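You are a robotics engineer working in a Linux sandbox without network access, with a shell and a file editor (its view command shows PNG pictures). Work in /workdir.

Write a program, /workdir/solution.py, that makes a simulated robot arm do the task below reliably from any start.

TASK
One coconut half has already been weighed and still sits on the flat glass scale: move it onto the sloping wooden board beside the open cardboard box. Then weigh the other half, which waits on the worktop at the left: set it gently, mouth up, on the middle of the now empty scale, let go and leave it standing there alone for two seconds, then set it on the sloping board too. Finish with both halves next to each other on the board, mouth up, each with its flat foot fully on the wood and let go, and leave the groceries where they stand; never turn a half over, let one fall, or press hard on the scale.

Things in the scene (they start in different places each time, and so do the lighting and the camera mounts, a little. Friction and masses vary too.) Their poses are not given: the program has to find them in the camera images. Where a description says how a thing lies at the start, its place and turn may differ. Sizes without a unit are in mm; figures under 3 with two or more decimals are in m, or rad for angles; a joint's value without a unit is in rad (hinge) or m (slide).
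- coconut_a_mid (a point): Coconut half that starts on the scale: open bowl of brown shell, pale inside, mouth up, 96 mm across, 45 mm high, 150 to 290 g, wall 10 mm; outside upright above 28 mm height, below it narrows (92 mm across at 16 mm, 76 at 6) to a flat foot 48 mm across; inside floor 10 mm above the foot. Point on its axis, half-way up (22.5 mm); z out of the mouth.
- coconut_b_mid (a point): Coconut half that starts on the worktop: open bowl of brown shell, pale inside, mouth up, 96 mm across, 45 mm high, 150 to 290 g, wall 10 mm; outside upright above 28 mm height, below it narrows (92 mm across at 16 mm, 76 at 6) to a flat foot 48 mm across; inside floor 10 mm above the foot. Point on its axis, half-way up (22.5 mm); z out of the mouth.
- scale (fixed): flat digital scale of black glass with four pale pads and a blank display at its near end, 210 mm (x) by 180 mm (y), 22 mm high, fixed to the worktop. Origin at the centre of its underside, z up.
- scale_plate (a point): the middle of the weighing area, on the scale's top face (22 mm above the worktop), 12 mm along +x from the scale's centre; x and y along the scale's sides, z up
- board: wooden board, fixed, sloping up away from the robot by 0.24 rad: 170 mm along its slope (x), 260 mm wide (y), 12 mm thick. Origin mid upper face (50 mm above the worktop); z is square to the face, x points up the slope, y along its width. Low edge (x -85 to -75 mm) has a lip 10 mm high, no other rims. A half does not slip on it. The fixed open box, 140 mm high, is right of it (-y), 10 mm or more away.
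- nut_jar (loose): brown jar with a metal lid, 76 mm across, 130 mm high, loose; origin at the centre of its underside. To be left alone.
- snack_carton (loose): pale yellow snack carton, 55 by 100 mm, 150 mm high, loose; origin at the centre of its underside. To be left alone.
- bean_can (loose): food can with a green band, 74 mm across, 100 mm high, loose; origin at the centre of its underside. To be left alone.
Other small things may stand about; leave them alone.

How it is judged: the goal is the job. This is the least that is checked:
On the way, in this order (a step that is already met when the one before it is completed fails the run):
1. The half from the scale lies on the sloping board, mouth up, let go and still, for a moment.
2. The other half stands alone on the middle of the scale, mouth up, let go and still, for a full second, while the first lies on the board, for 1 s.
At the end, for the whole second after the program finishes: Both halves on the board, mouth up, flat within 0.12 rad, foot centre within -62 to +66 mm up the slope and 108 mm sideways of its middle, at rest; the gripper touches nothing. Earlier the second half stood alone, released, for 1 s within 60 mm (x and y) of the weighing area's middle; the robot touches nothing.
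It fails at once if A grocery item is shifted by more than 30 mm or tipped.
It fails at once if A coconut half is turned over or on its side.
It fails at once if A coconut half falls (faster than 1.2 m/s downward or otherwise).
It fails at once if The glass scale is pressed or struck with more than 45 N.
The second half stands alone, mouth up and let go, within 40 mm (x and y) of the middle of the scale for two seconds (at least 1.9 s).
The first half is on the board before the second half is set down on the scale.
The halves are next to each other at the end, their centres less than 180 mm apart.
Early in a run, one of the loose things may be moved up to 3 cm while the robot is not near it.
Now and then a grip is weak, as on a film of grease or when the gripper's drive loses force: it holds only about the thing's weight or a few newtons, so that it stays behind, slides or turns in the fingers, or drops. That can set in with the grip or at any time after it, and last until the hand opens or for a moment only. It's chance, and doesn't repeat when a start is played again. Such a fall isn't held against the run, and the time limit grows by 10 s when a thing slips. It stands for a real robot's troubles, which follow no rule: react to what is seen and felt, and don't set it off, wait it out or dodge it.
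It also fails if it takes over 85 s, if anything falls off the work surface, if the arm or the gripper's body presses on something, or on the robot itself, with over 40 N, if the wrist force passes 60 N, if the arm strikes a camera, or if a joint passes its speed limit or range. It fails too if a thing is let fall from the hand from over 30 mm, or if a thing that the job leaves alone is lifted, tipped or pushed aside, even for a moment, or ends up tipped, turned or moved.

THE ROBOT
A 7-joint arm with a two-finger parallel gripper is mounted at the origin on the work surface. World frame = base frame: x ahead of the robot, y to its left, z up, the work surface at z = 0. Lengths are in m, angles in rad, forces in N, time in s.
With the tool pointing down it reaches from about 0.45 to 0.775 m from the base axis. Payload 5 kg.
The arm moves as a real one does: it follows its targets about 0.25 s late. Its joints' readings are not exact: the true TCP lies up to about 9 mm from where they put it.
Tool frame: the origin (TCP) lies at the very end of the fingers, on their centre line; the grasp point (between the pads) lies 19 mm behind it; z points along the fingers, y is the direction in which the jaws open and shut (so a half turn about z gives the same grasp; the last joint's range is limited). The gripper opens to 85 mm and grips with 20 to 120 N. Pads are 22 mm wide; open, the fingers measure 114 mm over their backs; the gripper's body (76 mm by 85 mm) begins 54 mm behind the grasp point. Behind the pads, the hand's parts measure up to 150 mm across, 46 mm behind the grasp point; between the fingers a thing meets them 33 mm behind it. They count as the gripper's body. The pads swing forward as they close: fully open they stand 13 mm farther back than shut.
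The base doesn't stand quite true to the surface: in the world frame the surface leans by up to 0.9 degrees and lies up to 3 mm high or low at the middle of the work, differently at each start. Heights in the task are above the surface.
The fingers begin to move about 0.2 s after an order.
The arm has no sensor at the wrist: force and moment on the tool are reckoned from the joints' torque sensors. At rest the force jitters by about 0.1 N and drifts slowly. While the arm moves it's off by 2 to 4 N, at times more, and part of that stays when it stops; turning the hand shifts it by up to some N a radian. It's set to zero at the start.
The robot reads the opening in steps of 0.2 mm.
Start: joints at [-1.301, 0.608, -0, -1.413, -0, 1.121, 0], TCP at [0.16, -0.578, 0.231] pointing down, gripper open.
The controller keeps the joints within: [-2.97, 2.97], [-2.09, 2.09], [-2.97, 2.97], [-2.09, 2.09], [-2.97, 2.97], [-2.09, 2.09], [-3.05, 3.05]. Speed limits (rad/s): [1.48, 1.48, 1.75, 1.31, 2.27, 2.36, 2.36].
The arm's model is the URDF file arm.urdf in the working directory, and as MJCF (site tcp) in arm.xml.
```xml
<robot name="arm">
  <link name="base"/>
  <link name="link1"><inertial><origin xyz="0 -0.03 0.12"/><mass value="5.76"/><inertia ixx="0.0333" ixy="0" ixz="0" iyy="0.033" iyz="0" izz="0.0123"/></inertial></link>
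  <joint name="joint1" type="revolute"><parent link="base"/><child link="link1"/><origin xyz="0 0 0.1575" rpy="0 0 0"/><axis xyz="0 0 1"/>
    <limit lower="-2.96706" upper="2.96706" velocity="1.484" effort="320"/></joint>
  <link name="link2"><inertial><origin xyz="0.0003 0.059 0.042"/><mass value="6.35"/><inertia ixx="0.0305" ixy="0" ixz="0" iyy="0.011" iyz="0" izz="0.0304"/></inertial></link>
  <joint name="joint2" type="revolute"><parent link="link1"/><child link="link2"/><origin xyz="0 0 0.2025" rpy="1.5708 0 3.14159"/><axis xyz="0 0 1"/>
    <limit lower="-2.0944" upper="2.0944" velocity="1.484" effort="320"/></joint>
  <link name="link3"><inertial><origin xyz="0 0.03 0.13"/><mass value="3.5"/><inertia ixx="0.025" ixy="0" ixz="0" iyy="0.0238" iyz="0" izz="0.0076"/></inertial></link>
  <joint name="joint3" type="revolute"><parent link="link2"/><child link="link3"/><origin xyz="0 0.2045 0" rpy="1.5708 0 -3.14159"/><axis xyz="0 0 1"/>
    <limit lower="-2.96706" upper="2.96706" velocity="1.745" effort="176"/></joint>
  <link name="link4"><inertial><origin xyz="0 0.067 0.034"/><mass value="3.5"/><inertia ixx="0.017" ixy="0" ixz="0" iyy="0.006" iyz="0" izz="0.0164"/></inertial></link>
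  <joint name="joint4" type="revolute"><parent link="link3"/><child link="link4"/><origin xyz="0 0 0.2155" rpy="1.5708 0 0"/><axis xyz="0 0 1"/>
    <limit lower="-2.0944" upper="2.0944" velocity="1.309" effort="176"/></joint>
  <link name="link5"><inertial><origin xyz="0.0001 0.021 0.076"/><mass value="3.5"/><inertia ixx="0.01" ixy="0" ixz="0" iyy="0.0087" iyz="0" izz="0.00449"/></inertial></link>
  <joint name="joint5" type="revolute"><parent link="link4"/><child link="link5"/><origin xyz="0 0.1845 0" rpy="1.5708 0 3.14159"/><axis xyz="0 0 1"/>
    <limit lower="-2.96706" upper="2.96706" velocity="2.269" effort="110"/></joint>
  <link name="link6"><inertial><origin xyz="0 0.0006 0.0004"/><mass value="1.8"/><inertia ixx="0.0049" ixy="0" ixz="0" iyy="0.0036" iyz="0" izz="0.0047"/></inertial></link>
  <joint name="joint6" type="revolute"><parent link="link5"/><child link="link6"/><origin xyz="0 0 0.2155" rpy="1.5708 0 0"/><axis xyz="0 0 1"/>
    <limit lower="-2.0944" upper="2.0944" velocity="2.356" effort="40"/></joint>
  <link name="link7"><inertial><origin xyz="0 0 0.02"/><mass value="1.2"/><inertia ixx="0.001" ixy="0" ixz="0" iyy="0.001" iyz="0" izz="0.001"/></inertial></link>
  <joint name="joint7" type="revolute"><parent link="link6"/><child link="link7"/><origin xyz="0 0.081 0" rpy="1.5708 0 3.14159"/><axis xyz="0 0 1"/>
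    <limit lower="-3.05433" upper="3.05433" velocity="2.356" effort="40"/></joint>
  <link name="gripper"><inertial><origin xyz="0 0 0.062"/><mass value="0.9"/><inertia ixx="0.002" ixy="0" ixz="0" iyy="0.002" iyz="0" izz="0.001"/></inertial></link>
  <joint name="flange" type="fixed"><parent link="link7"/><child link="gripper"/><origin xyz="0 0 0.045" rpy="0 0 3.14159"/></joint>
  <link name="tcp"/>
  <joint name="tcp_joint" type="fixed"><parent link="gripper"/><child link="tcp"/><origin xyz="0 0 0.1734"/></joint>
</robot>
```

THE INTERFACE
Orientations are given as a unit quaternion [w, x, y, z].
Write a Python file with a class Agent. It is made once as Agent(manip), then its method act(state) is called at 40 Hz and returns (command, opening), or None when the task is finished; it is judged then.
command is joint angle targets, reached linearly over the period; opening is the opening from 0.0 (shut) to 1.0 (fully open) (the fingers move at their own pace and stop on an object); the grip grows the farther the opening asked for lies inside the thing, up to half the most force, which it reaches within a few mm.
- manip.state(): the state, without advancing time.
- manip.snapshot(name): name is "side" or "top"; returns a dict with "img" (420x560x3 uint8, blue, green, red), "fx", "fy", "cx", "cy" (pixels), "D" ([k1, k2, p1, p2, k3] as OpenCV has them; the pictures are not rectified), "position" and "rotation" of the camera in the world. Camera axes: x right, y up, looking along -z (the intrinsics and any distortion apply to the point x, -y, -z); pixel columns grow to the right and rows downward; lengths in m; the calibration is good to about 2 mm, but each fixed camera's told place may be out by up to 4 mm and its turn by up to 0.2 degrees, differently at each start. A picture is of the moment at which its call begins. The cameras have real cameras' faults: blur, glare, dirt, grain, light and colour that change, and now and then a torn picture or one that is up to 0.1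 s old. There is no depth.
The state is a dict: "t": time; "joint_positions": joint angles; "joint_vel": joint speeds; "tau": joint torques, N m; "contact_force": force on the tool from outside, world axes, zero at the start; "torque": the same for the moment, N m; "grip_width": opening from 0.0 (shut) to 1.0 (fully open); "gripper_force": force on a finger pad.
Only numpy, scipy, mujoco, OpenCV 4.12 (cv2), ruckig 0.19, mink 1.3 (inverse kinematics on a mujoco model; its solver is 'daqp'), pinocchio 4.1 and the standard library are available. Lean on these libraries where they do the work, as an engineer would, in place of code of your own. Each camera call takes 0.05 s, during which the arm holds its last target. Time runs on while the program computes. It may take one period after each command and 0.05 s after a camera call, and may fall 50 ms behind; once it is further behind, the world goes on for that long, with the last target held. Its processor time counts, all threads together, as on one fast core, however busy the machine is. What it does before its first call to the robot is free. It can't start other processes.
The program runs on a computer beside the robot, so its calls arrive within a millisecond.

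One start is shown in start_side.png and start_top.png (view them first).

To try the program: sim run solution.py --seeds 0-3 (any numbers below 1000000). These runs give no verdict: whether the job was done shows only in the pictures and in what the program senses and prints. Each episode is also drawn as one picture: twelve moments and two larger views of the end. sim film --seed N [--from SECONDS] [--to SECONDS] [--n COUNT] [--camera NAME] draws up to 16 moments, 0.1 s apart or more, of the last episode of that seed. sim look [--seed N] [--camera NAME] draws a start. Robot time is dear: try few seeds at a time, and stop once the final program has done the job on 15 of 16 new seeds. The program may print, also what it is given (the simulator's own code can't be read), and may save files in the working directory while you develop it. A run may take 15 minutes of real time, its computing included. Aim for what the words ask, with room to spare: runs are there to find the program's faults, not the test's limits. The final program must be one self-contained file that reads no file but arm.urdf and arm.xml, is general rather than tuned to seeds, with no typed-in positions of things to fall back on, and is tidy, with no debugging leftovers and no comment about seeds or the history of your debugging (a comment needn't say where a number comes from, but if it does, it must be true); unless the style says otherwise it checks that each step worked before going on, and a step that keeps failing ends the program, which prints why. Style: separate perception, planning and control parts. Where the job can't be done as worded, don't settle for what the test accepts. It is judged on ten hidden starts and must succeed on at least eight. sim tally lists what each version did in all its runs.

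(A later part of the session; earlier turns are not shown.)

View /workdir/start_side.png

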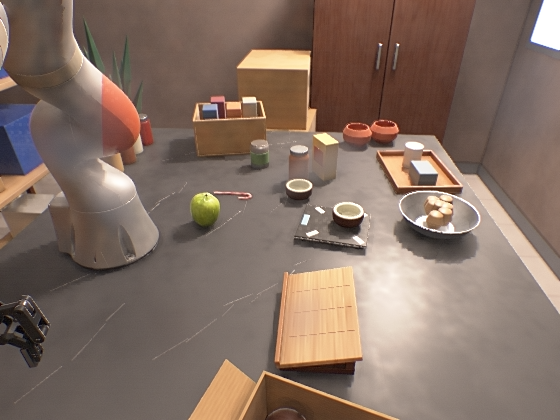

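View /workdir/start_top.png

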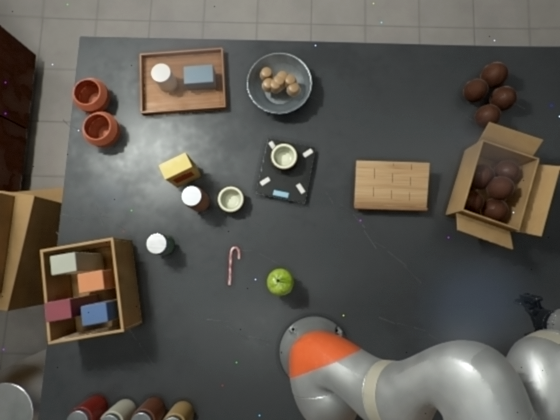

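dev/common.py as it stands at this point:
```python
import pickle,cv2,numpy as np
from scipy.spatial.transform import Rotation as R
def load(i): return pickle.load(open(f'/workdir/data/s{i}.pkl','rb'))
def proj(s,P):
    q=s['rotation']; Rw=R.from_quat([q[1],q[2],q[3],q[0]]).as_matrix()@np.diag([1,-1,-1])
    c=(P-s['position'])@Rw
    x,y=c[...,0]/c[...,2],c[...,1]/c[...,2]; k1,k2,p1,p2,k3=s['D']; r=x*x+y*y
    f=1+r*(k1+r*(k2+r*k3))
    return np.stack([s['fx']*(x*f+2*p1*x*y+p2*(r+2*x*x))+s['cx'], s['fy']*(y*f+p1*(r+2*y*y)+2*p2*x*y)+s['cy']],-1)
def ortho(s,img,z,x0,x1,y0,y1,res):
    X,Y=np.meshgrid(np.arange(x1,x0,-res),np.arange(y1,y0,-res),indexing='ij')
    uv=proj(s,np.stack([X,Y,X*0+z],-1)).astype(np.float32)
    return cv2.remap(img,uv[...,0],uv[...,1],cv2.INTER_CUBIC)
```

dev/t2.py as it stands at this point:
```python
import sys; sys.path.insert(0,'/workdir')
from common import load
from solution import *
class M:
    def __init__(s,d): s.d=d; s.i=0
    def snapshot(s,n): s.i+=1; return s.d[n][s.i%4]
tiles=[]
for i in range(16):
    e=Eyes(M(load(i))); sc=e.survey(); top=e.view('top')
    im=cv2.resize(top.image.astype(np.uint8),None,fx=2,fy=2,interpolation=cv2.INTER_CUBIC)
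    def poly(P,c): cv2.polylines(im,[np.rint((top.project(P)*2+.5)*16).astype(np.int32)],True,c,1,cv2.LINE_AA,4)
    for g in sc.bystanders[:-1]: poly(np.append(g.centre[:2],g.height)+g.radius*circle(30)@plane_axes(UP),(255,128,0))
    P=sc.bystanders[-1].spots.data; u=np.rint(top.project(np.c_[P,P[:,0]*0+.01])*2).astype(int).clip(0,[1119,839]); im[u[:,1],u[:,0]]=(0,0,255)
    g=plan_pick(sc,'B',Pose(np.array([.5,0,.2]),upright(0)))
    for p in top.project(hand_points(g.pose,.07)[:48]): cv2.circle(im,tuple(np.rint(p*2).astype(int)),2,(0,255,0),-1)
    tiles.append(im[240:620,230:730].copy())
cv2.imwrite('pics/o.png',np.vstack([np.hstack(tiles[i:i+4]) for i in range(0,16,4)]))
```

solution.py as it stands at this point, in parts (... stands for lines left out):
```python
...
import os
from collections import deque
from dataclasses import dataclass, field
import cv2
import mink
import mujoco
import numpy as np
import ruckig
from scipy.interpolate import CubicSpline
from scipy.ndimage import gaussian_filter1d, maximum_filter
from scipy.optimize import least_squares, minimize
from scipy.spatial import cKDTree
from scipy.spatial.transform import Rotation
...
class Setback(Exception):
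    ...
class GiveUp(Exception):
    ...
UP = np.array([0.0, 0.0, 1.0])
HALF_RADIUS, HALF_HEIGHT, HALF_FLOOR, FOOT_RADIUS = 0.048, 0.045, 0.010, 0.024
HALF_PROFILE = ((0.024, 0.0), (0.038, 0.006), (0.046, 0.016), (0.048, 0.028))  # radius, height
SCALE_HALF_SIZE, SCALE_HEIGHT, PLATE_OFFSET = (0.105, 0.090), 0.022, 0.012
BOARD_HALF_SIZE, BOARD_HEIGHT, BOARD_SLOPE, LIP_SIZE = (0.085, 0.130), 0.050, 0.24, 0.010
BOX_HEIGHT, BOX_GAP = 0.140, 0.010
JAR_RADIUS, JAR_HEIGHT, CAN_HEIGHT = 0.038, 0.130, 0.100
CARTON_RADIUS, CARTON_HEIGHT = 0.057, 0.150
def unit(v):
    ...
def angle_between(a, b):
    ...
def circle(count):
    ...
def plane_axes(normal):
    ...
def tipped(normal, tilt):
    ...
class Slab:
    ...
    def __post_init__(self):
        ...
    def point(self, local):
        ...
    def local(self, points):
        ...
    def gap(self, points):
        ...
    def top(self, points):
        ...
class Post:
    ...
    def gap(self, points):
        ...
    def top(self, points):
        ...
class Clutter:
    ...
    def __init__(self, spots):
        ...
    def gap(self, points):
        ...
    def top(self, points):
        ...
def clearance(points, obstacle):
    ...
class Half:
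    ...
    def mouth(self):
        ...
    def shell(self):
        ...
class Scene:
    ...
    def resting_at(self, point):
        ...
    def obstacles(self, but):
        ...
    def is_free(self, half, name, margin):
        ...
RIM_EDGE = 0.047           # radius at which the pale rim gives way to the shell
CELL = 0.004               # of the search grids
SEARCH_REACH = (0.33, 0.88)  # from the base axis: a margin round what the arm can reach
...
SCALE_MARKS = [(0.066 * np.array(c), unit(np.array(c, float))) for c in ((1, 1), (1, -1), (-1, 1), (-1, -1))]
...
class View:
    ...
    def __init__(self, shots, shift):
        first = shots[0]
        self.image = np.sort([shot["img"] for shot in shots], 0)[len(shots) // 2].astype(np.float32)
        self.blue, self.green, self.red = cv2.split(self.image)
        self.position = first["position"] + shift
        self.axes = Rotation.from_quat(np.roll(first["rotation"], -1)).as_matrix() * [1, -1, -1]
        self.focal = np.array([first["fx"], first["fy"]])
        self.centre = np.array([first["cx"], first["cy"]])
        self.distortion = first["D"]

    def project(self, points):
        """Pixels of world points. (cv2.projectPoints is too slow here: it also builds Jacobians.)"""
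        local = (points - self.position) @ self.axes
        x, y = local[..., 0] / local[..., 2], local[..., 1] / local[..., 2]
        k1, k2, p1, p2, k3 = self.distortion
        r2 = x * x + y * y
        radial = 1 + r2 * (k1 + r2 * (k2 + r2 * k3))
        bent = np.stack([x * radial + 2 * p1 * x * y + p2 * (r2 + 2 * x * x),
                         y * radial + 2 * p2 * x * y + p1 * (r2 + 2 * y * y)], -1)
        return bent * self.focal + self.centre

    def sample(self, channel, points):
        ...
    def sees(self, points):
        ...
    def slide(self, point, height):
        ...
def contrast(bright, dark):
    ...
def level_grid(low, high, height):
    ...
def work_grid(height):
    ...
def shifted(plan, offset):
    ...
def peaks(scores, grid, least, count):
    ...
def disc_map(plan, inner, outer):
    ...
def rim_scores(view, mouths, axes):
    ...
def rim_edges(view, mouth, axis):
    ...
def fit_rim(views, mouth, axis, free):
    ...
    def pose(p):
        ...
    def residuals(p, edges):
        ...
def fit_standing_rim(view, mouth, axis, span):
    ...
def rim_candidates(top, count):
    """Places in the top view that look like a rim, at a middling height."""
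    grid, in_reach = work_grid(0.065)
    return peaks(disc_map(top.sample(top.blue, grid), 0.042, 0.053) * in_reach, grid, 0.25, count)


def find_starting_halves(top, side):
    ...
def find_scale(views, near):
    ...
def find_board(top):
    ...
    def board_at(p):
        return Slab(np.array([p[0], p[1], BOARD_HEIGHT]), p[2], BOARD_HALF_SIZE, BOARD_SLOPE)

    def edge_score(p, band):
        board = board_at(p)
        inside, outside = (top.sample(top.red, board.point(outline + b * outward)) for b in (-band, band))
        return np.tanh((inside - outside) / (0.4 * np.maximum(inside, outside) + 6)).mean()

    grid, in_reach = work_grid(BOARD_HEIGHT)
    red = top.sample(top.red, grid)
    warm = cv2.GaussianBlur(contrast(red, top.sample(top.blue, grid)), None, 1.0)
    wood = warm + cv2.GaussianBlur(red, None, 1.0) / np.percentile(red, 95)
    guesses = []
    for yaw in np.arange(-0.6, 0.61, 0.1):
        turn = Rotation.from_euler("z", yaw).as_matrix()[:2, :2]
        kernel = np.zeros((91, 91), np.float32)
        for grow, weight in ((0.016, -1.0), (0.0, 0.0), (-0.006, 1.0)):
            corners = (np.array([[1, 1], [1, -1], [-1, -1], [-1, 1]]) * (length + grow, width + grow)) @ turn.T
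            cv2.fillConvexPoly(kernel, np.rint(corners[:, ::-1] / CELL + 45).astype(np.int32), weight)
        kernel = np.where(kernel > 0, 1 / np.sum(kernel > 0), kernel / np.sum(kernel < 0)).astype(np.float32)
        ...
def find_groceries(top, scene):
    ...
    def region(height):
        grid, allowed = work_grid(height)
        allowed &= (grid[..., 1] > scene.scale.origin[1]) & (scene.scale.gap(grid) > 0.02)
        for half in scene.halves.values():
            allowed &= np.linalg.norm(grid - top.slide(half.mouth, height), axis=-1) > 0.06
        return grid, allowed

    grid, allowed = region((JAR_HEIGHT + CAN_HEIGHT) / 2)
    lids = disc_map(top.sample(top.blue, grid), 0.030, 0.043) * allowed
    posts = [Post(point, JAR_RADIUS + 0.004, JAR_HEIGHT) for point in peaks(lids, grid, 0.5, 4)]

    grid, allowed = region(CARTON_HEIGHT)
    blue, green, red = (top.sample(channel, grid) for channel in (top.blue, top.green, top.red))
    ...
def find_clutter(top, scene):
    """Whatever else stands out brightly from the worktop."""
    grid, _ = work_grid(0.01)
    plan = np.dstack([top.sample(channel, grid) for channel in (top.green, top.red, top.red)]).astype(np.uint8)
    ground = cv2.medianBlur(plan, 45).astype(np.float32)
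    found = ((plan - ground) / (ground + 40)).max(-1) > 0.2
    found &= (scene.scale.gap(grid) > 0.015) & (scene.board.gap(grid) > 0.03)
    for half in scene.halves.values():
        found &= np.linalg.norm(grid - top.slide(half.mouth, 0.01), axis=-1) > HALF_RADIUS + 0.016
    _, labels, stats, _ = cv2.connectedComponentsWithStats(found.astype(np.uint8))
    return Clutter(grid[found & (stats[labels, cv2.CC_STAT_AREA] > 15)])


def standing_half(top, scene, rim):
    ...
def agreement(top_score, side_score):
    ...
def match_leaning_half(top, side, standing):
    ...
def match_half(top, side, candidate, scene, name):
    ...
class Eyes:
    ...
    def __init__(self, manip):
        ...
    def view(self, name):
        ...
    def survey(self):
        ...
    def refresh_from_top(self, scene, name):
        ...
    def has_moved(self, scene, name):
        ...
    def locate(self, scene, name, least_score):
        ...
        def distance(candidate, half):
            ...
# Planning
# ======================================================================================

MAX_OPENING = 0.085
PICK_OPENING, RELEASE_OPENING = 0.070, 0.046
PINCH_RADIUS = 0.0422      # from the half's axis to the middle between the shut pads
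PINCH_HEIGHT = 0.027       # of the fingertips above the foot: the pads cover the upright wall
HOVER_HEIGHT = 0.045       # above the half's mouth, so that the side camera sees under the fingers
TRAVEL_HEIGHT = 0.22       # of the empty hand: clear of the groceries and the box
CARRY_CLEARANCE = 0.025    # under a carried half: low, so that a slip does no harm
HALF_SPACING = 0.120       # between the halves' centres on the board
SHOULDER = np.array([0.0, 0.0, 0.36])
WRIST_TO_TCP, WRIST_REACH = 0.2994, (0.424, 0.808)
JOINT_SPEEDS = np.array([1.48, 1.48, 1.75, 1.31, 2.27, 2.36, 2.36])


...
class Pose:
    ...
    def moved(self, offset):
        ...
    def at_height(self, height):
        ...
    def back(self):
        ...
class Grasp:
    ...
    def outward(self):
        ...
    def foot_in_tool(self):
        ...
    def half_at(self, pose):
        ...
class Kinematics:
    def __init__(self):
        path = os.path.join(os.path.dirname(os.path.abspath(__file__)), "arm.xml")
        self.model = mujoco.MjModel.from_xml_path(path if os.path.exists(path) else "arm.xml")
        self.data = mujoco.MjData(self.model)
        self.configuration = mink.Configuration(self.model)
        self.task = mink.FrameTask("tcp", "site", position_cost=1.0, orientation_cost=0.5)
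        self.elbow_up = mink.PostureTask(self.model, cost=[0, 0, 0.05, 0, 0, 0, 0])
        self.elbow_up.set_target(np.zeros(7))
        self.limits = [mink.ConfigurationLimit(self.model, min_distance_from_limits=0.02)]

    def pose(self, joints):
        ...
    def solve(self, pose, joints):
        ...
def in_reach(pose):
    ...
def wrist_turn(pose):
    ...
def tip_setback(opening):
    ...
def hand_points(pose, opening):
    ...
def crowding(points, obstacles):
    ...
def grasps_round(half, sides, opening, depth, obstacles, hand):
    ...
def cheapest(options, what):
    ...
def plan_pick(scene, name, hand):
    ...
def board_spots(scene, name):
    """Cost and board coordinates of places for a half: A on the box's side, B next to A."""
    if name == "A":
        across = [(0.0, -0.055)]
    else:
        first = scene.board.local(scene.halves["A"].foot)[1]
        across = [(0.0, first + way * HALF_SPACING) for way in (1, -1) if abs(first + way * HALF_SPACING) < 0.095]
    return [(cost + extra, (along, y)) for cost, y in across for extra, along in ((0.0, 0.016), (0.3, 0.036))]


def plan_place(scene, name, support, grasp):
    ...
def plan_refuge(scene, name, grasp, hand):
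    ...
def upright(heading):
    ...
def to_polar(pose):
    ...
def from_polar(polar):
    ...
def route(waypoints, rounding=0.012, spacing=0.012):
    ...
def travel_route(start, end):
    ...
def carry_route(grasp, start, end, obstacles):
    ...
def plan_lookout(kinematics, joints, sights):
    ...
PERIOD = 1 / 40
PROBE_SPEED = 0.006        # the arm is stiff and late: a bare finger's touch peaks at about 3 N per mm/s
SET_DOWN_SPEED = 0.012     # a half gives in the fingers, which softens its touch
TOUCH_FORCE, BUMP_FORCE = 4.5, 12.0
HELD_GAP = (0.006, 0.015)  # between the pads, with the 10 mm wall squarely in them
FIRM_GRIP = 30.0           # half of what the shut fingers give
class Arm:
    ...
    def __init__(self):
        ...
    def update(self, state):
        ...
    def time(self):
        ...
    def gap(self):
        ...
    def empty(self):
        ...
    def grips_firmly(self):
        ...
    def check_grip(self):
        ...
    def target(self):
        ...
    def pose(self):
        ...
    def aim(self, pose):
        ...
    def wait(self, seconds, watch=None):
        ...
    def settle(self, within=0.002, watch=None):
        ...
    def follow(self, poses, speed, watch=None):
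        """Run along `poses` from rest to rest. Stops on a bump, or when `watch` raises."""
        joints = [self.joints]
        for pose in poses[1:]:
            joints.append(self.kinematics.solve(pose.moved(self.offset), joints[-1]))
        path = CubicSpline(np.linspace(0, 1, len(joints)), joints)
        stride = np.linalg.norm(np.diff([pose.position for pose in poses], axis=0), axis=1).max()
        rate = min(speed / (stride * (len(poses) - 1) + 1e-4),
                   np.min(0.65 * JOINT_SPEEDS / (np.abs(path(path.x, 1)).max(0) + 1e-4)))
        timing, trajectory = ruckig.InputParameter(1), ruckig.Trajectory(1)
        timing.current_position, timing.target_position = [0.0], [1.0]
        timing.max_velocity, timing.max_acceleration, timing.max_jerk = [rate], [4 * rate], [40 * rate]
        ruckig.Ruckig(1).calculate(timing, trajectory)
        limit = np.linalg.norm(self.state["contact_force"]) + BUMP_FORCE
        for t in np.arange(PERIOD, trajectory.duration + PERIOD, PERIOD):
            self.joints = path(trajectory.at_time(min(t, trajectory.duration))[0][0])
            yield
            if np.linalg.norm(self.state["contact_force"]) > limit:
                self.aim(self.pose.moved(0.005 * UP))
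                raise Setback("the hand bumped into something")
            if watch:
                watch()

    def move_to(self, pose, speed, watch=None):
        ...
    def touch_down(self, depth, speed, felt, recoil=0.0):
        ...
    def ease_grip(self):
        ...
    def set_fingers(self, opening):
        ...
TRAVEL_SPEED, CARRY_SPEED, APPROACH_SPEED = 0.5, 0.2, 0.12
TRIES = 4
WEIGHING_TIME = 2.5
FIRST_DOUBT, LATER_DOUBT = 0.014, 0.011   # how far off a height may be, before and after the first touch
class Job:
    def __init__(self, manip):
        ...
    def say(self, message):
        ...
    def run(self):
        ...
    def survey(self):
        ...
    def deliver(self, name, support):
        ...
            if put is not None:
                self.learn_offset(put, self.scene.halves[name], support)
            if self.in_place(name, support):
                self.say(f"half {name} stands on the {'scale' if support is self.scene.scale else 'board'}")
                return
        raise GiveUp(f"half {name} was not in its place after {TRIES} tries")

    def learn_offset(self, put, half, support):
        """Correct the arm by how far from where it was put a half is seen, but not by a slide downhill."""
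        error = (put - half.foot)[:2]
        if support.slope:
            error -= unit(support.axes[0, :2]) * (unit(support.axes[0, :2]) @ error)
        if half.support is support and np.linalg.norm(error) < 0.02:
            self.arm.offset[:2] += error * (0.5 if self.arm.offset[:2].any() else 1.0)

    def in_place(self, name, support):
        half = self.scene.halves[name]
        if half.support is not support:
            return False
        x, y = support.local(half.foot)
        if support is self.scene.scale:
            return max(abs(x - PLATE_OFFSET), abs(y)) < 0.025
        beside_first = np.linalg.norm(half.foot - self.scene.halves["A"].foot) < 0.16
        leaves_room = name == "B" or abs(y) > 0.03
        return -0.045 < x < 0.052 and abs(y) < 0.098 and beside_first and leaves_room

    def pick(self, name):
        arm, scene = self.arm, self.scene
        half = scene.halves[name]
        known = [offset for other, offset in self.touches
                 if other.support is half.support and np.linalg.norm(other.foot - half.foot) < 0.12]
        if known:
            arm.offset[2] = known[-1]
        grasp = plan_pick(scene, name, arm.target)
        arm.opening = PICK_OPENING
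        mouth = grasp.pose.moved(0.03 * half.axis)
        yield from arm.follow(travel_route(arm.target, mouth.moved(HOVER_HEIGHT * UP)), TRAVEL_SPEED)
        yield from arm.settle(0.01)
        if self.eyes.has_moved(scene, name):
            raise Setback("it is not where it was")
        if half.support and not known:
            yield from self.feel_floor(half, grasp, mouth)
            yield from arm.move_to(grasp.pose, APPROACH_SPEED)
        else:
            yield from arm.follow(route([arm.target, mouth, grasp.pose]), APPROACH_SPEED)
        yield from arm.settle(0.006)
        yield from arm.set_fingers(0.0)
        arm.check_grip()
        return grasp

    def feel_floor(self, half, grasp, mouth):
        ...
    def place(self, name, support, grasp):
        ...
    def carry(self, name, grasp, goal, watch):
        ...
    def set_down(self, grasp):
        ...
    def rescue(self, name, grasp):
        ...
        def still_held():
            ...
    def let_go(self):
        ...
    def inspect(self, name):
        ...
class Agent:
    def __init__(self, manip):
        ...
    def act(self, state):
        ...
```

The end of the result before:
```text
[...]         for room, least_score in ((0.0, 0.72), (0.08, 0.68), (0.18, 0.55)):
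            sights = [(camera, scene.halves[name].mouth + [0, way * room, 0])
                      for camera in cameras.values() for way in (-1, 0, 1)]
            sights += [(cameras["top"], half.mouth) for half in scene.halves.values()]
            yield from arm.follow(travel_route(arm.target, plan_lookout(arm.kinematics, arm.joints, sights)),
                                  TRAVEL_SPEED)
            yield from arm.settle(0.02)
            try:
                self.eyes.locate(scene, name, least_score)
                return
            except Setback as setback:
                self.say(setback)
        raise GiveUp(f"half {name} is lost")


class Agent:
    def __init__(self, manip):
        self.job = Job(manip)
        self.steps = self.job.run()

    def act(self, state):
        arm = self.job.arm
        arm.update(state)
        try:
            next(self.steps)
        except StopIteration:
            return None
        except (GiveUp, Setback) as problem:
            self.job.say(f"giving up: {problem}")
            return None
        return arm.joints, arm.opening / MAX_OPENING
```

```bash
cd /workdir; python - <<'E'
import re
s=open('solution.py').read()
def rep(a,b):
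    global s
    assert s.count(a)==1,a
    s=s.replace(a,b)
rep('''        limit = np.linalg.norm(self.state["contact_force"]) + BUMP_FORCE
''','''        # The force reading drifts as the arm moves, so a bump is a rise over the last second's level.
        forces = deque([np.linalg.norm(self.state["contact_force"])] * 40, maxlen=40)
''')
rep('''            if np.linalg.norm(self.state["contact_force"]) > limit:
''','''            forces.append(np.linalg.norm(self.state["contact_force"]))
            if forces[-1] - np.median(forces) > BUMP_FORCE:
''')
rep("import os\n","")
rep('''        path = os.path.join(os.path.dirname(os.path.abspath(__file__)), "arm.xml")
''','')
rep('path if os.path.exists(path) else "arm.xml"','"arm.xml"')
s=s.replace("grid, in_reach = ","grid, allowed = ").replace(" * in_reach"," * allowed")
rep('''    plan = np.dstack([top.sample(channel, grid) for channel in (top.green, top.red, top.red)]).astype(np.uint8)
''','''    plan = np.dstack([top.sample(channel, grid) for channel in (top.blue, top.green, top.red)]).astype(np.uint8)
''')
rep('''        self.image = np.sort([shot["img"] for shot in shots], 0)[len(shots) // 2].astype(np.float32)
        self.blue, self.green, self.red = cv2.split(self.image)''','''        image = np.sort([shot["img"] for shot in shots], 0)[len(shots) // 2]
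        self.blue, self.green, self.red = cv2.split(image.astype(np.float32))''')
rep('''    if name == "A":
        across = [(0.0, -0.055)]
    else:
        first = scene.board.local(scene.halves["A"].foot)[1]
        across = [(0.0, first + way * HALF_SPACING) for way in (1, -1) if abs(first + way * HALF_SPACING) < 0.095]
    return [(cost + extra, (along, y)) for cost, y in across for extra, along in ((0.0, 0.016), (0.3, 0.036))]''',
'''    if name == "A":
        across = [-0.055]
    else:
        first = scene.board.local(scene.halves["A"].foot)[1]
        across = [y for y in (first + HALF_SPACING, first - HALF_SPACING) if abs(y) < 0.095]
    # A little above the middle, as a half may slide a bit when let go; higher still if reach demands it.
    return [(cost, (x, y)) for y in across for cost, x in ((0.0, 0.016), (0.3, 0.036))]''')
rep('''        """Pixels of world points. (cv2.projectPoints is too slow here: it also builds Jacobians.)"""''','''        """Pixels of world points: OpenCV's model, without the Jacobians that cv2.projectPoints builds."""''')
rep("HOVER_HEIGHT = 0.045       # above the half's mouth, so","HOVER_HEIGHT = 0.045       # before going into a half, so")
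rep("low, so that a slip does no harm","low, so that a slip means only a short fall")
rep('''    def learn_offset(self, put, half, support):
        """Correct the arm by how far from where it was put a half is seen, but not by a slide downhill."""''','''    def learn_offset(self, put, half, support):
        """Correct the arm by how far from where it was put a half is seen, but not by a slide downhill.

        The first such error counts in full; later ones are averaged in.
        """''')
rep('''    def in_place(self, name, support):
''','''    def in_place(self, name, support):
        """Whether a half was last seen flat on `support`, well within the area meant for it."""
''')
rep('''    def pick(self, name):
''','''    def pick(self, name):
        """Pinch a half's wall. Its height is felt first, unless that was done close by before."""
''')
open('solution.py','w').write(s)
E
sed -i 's/top.image.astype(np.uint8)/cv2.merge([top.blue,top.green,top.red]).astype(np.uint8)/' dev/t2.py
cat > dev/t3.py <<'E'
import sys; sys.path.insert(0,'/workdir')
from common import load
from solution import *
class M:
    def __init__(s,d): s.d=d; s.i=0
    def snapshot(s,n): s.i+=1; return s.d[n][s.i%4]
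for i in range(16):
    sc=Eyes(M(load(i))).survey(); print(i,sc.board.origin[:2].round(3),round(sc.board.yaw,2),sc.scale.origin[:2].round(3),[h.foot[:2].round(3) for h in sc.halves.values()],len(sc.bystanders),sc.bystanders[-1].spots.n)
E
python dev/t3.py
cat > dev/fault.py <<'E'

_Logged = Agent
class Agent(_Logged):
    """Drops a half once, just as it crosses an edge."""
    def __init__(s, manip):
        super().__init__(manip); s.t1=None; s.rng=None; s.grasp=None
        j=s.job; c=j.carry
        def carry(name,grasp,goal,watch): s.grasp=grasp; s.name=name; yield from c(name,grasp,goal,watch); s.grasp=None
        j.carry=carry
    def act(s, st):
        if s.rng is None: s.rng=np.random.default_rng(); s.lead=s.rng.uniform(.055,.085); s.which=int(st['tau'][0]*1e4)%2
        on=s.t1 is not None and st['t']-s.t1<.45
        if on and st['grip_width']*.085>.006: st=dict(st,gripper_force=60.,grip_width=.0101/.085)
        r=super().act(st)
        if r is None: return r
        a=s.job.arm; sc=s.job.scene
        if s.t1 is None and s.grasp is not None and s.name=='AB'[s.which]:
            if (sc.board,sc.scale)[s.which].gap(s.grasp.half_at(a.pose).foot)<s.lead: s.t1=st['t']; s.job.say('DROP lead %.3f'%s.lead)
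        return (r[0],.017/.085) if on else r
E
bash dev/gof.sh 2,5,10,13
```

```text
0 [ 0.498 -0.324] -0.1 [0.53  0.079] [array([0.585, 0.048]), array([0.559, 0.268])] 6 6097
1 [ 0.551 -0.395] -0.02 [ 0.507 -0.078] [array([ 0.482, -0.102]), array([0.573, 0.308])] 6 5620
2 [ 0.599 -0.295] 0.04 [0.519 0.075] [array([0.558, 0.112]), array([0.497, 0.33 ])] 6 6723
3 [ 0.58 -0.29] 0.14 [0.533 0.036] [array([0.492, 0.052]), array([0.638, 0.22 ])] 6 6106
4 [ 0.542 -0.257] -0.04 [ 0.604 -0.003] [array([ 0.587, -0.018]), array([0.569, 0.239])] 6 5564
5 [ 0.498 -0.374] 0.1 [ 0.505 -0.064] [array([ 0.469, -0.058]), array([0.445, 0.382])] 6 5947
6 [ 0.407 -0.252] 0.09 [ 0.615 -0.042] [array([ 0.631, -0.035]), array([0.643, 0.134])] 6 5376
7 [ 0.545 -0.428] 0.01 [ 0.443 -0.031] [array([ 0.458, -0.001]), array([0.572, 0.349])] 6 4572
8 [ 0.592 -0.288] -0.02 [0.55  0.113] [array([0.502, 0.099]), array([0.483, 0.316])] 6 7211
9 [ 0.396 -0.253] 0.08 [0.466 0.1  ] [array([0.493, 0.142]), array([0.483, 0.29 ])] 6 5662
10 [ 0.469 -0.404] 0.13 [ 0.477 -0.074] [array([ 0.457, -0.048]), array([0.5  , 0.324])] 6 5663
11 [ 0.473 -0.452] 0.09 [0.469 0.1  ] [array([0.496, 0.113]), array([0.607, 0.233])] 6 1982
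12 [ 0.576 -0.388] -0.02 [ 0.447 -0.049] [array([ 0.494, -0.067]), array([0.637, 0.309])] 6 6507
13 [ 0.473 -0.42 ] -0.03 [ 0.512 -0.081] [array([ 0.544, -0.091]), array([0.628, 0.3  ])] 6 5266
14 [ 0.552 -0.276] 0.0 [0.468 0.069] [array([0.503, 0.068]), array([0.594, 0.319])] 6 6916
15 [ 0.52  -0.351] 0.13 [ 0.463 -0.093] [array([ 0.422, -0.08 ]), array([0.51, 0.29])] 6 6391
seed 2: ran (61.99 s, 2.04 s of it while the program computed)
  peaks (forces smoothed over 0.04 s; joint_speed as a share of its limit): {'wrist_N': 13.99, 'joint_speed': 0.58}
  printed:
    KEY 1.3985_0.2967
      7.8 s:   touch after 16.0 mm; offset [0. 0. 0.] gap 70.0
     15.6 s:   touch after 25.8 mm; offset [ 0.  0. -2.] gap 9.2
     19.0 s:   seen A moved [11.4  8.8  2.9] local [ 28. -47.] score 0.99 tilt 0.00 dz 0.0; 
     19.0 s: half A stands on the board
     25.2 s:   touch after 9.2 mm; offset [ 0.3 -8.4 -2. ] gap 70.0
     28.1 s: DROP lead 0.077
     28.9 s: half B: it dropped
     28.9 s: half B: the grip is not sound (17.0 mm, 0 N)
     30.7 s: cannot see half B mouth up
     31.8 s:   seen B moved [ 22.8  85.1 -22. ] local [560. 202.] score 0.35 tilt 0.00 dz 0.0; score 0.37 tilt 0.07 dz -22.8; score 0.40 tilt 0.00 dz 0.0; score 0.10 tilt 0.00 dz 0.0; score 0.75 tilt 0.00 dz 0.0; score 0.26 tilt 0.00 dz 0.0; 
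     37.0 s:   touch after 9.1 mm; offset [ 0.3 -8.4 -0.2] gap 70.0
     42.5 s:   touch after 22.4 mm; offset [ 0.3 -8.4  1.8] gap 8.4
     45.6 s:   seen B moved [ 3.1 -0.9 -0. ] local [15. -0.] score 0.94 tilt 0.00 dz 0.0; 
     45.6 s: half B stands on the scale
     54.8 s:   touch after 23.9 mm; offset [-1.3 -8.  -2. ] gap 9.4
     58.0 s: cannot see half B mouth up
     58.7 s: cannot see half B mouth up
     59.5 s:   seen B moved [-52.1  20.  -12.6] local [-37.  95.] score 0.49 tilt 0.33 dz -18.0; score 0.62 tilt 0.00 dz 0.0; score 0.51 tilt 0.00 dz 0.0; score 0.42 tilt 0.00 dz 0.0; score 0.42 tilt 0.00 dz 0.0; 
     59.5 s: half B stands on the board
     60.3 s:   seen A moved [-0. -0. -0.] local [ 28. -47.] score 1.00 tilt 0.00 dz 0.0; 
     60.3 s: done: both halves stand on the board
seed 5: ran (17.72 s, 1.59 s of it while the program computed)
  peaks (forces smoothed over 0.04 s; joint_speed as a share of its limit): {'wrist_N': 15.2, 'joint_speed': 0.55}
  printed:
    KEY 1.3870_0.3000
      7.9 s:   touch after 18.2 mm; offset [0. 0. 0.] gap 70.0
     11.0 s: DROP lead 0.076
     11.7 s: half A: it dropped
     11.7 s: half A: the grip is not sound (17.0 mm, 0 N)
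     13.4 s: cannot see half A mouth up
     14.5 s: cannot see half A mouth up
     15.7 s: cannot see half A mouth up
     15.7 s: giving up: half A is lost
seed 10: ran (16.9 s, 1.55 s of it while the program computed)
  peaks (forces smoothed over 0.04 s; joint_speed as a share of its limit): {'wrist_N': 15.9, 'joint_speed': 0.55}
  printed:
    KEY 1.4095_0.3407
      7.2 s:   touch after 14.0 mm; offset [0. 0. 0.] gap 70.0
     10.6 s: DROP lead 0.073
     11.3 s: half A: it dropped
     11.3 s: half A: the grip is not sound (17.0 mm, 0 N)
     13.0 s: cannot see half A mouth up
     14.2 s: cannot see half A mouth up
     14.9 s: cannot see half A mouth up
     14.9 s: giving up: half A is lost
seed 13: ran (22.42 s, 1.49 s of it while the program computed)
  peaks (forces smoothed over 0.04 s; joint_speed as a share of its limit): {'wrist_N': 11.19, 'joint_speed': 0.56}
  printed:
    KEY 1.4030_0.3362
      7.5 s:   touch after 16.4 mm; offset [0. 0. 0.] gap 70.0
     10.6 s: DROP lead 0.078
     11.4 s: half A: it dropped
     11.4 s: half A: the grip is not sound (17.0 mm, 0 N)
     13.1 s: cannot see half A mouth up
     13.8 s: cannot see half A mouth up
     14.9 s:   seen A moved [ 53.1  94.1 -35.6] local None score 0.46 tilt 0.00 dz 0.0; score 0.32 tilt 0.00 dz 0.0; score 0.44 tilt 0.00 dz 0.0; score 0.44 tilt 0.00 dz 0.0; score 0.59 tilt 0.59 dz 30.1; score 0.44 tilt 0.00 dz 0.0; 
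     20.4 s: half A: the grip is not sound (0.0 mm, 0 N)
     21.1 s: giving up: a pose is out of the arm's reach
seed 2 drawn, picture: /workdir/pics/film_39_2.png
seed 5 drawn, picture: /workdir/pics/film_39_5.png
seed 10 drawn, picture: /workdir/pics/film_39_10.png
seed 13 drawn, picture: /workdir/pics/film_39_13.png
4 run
```

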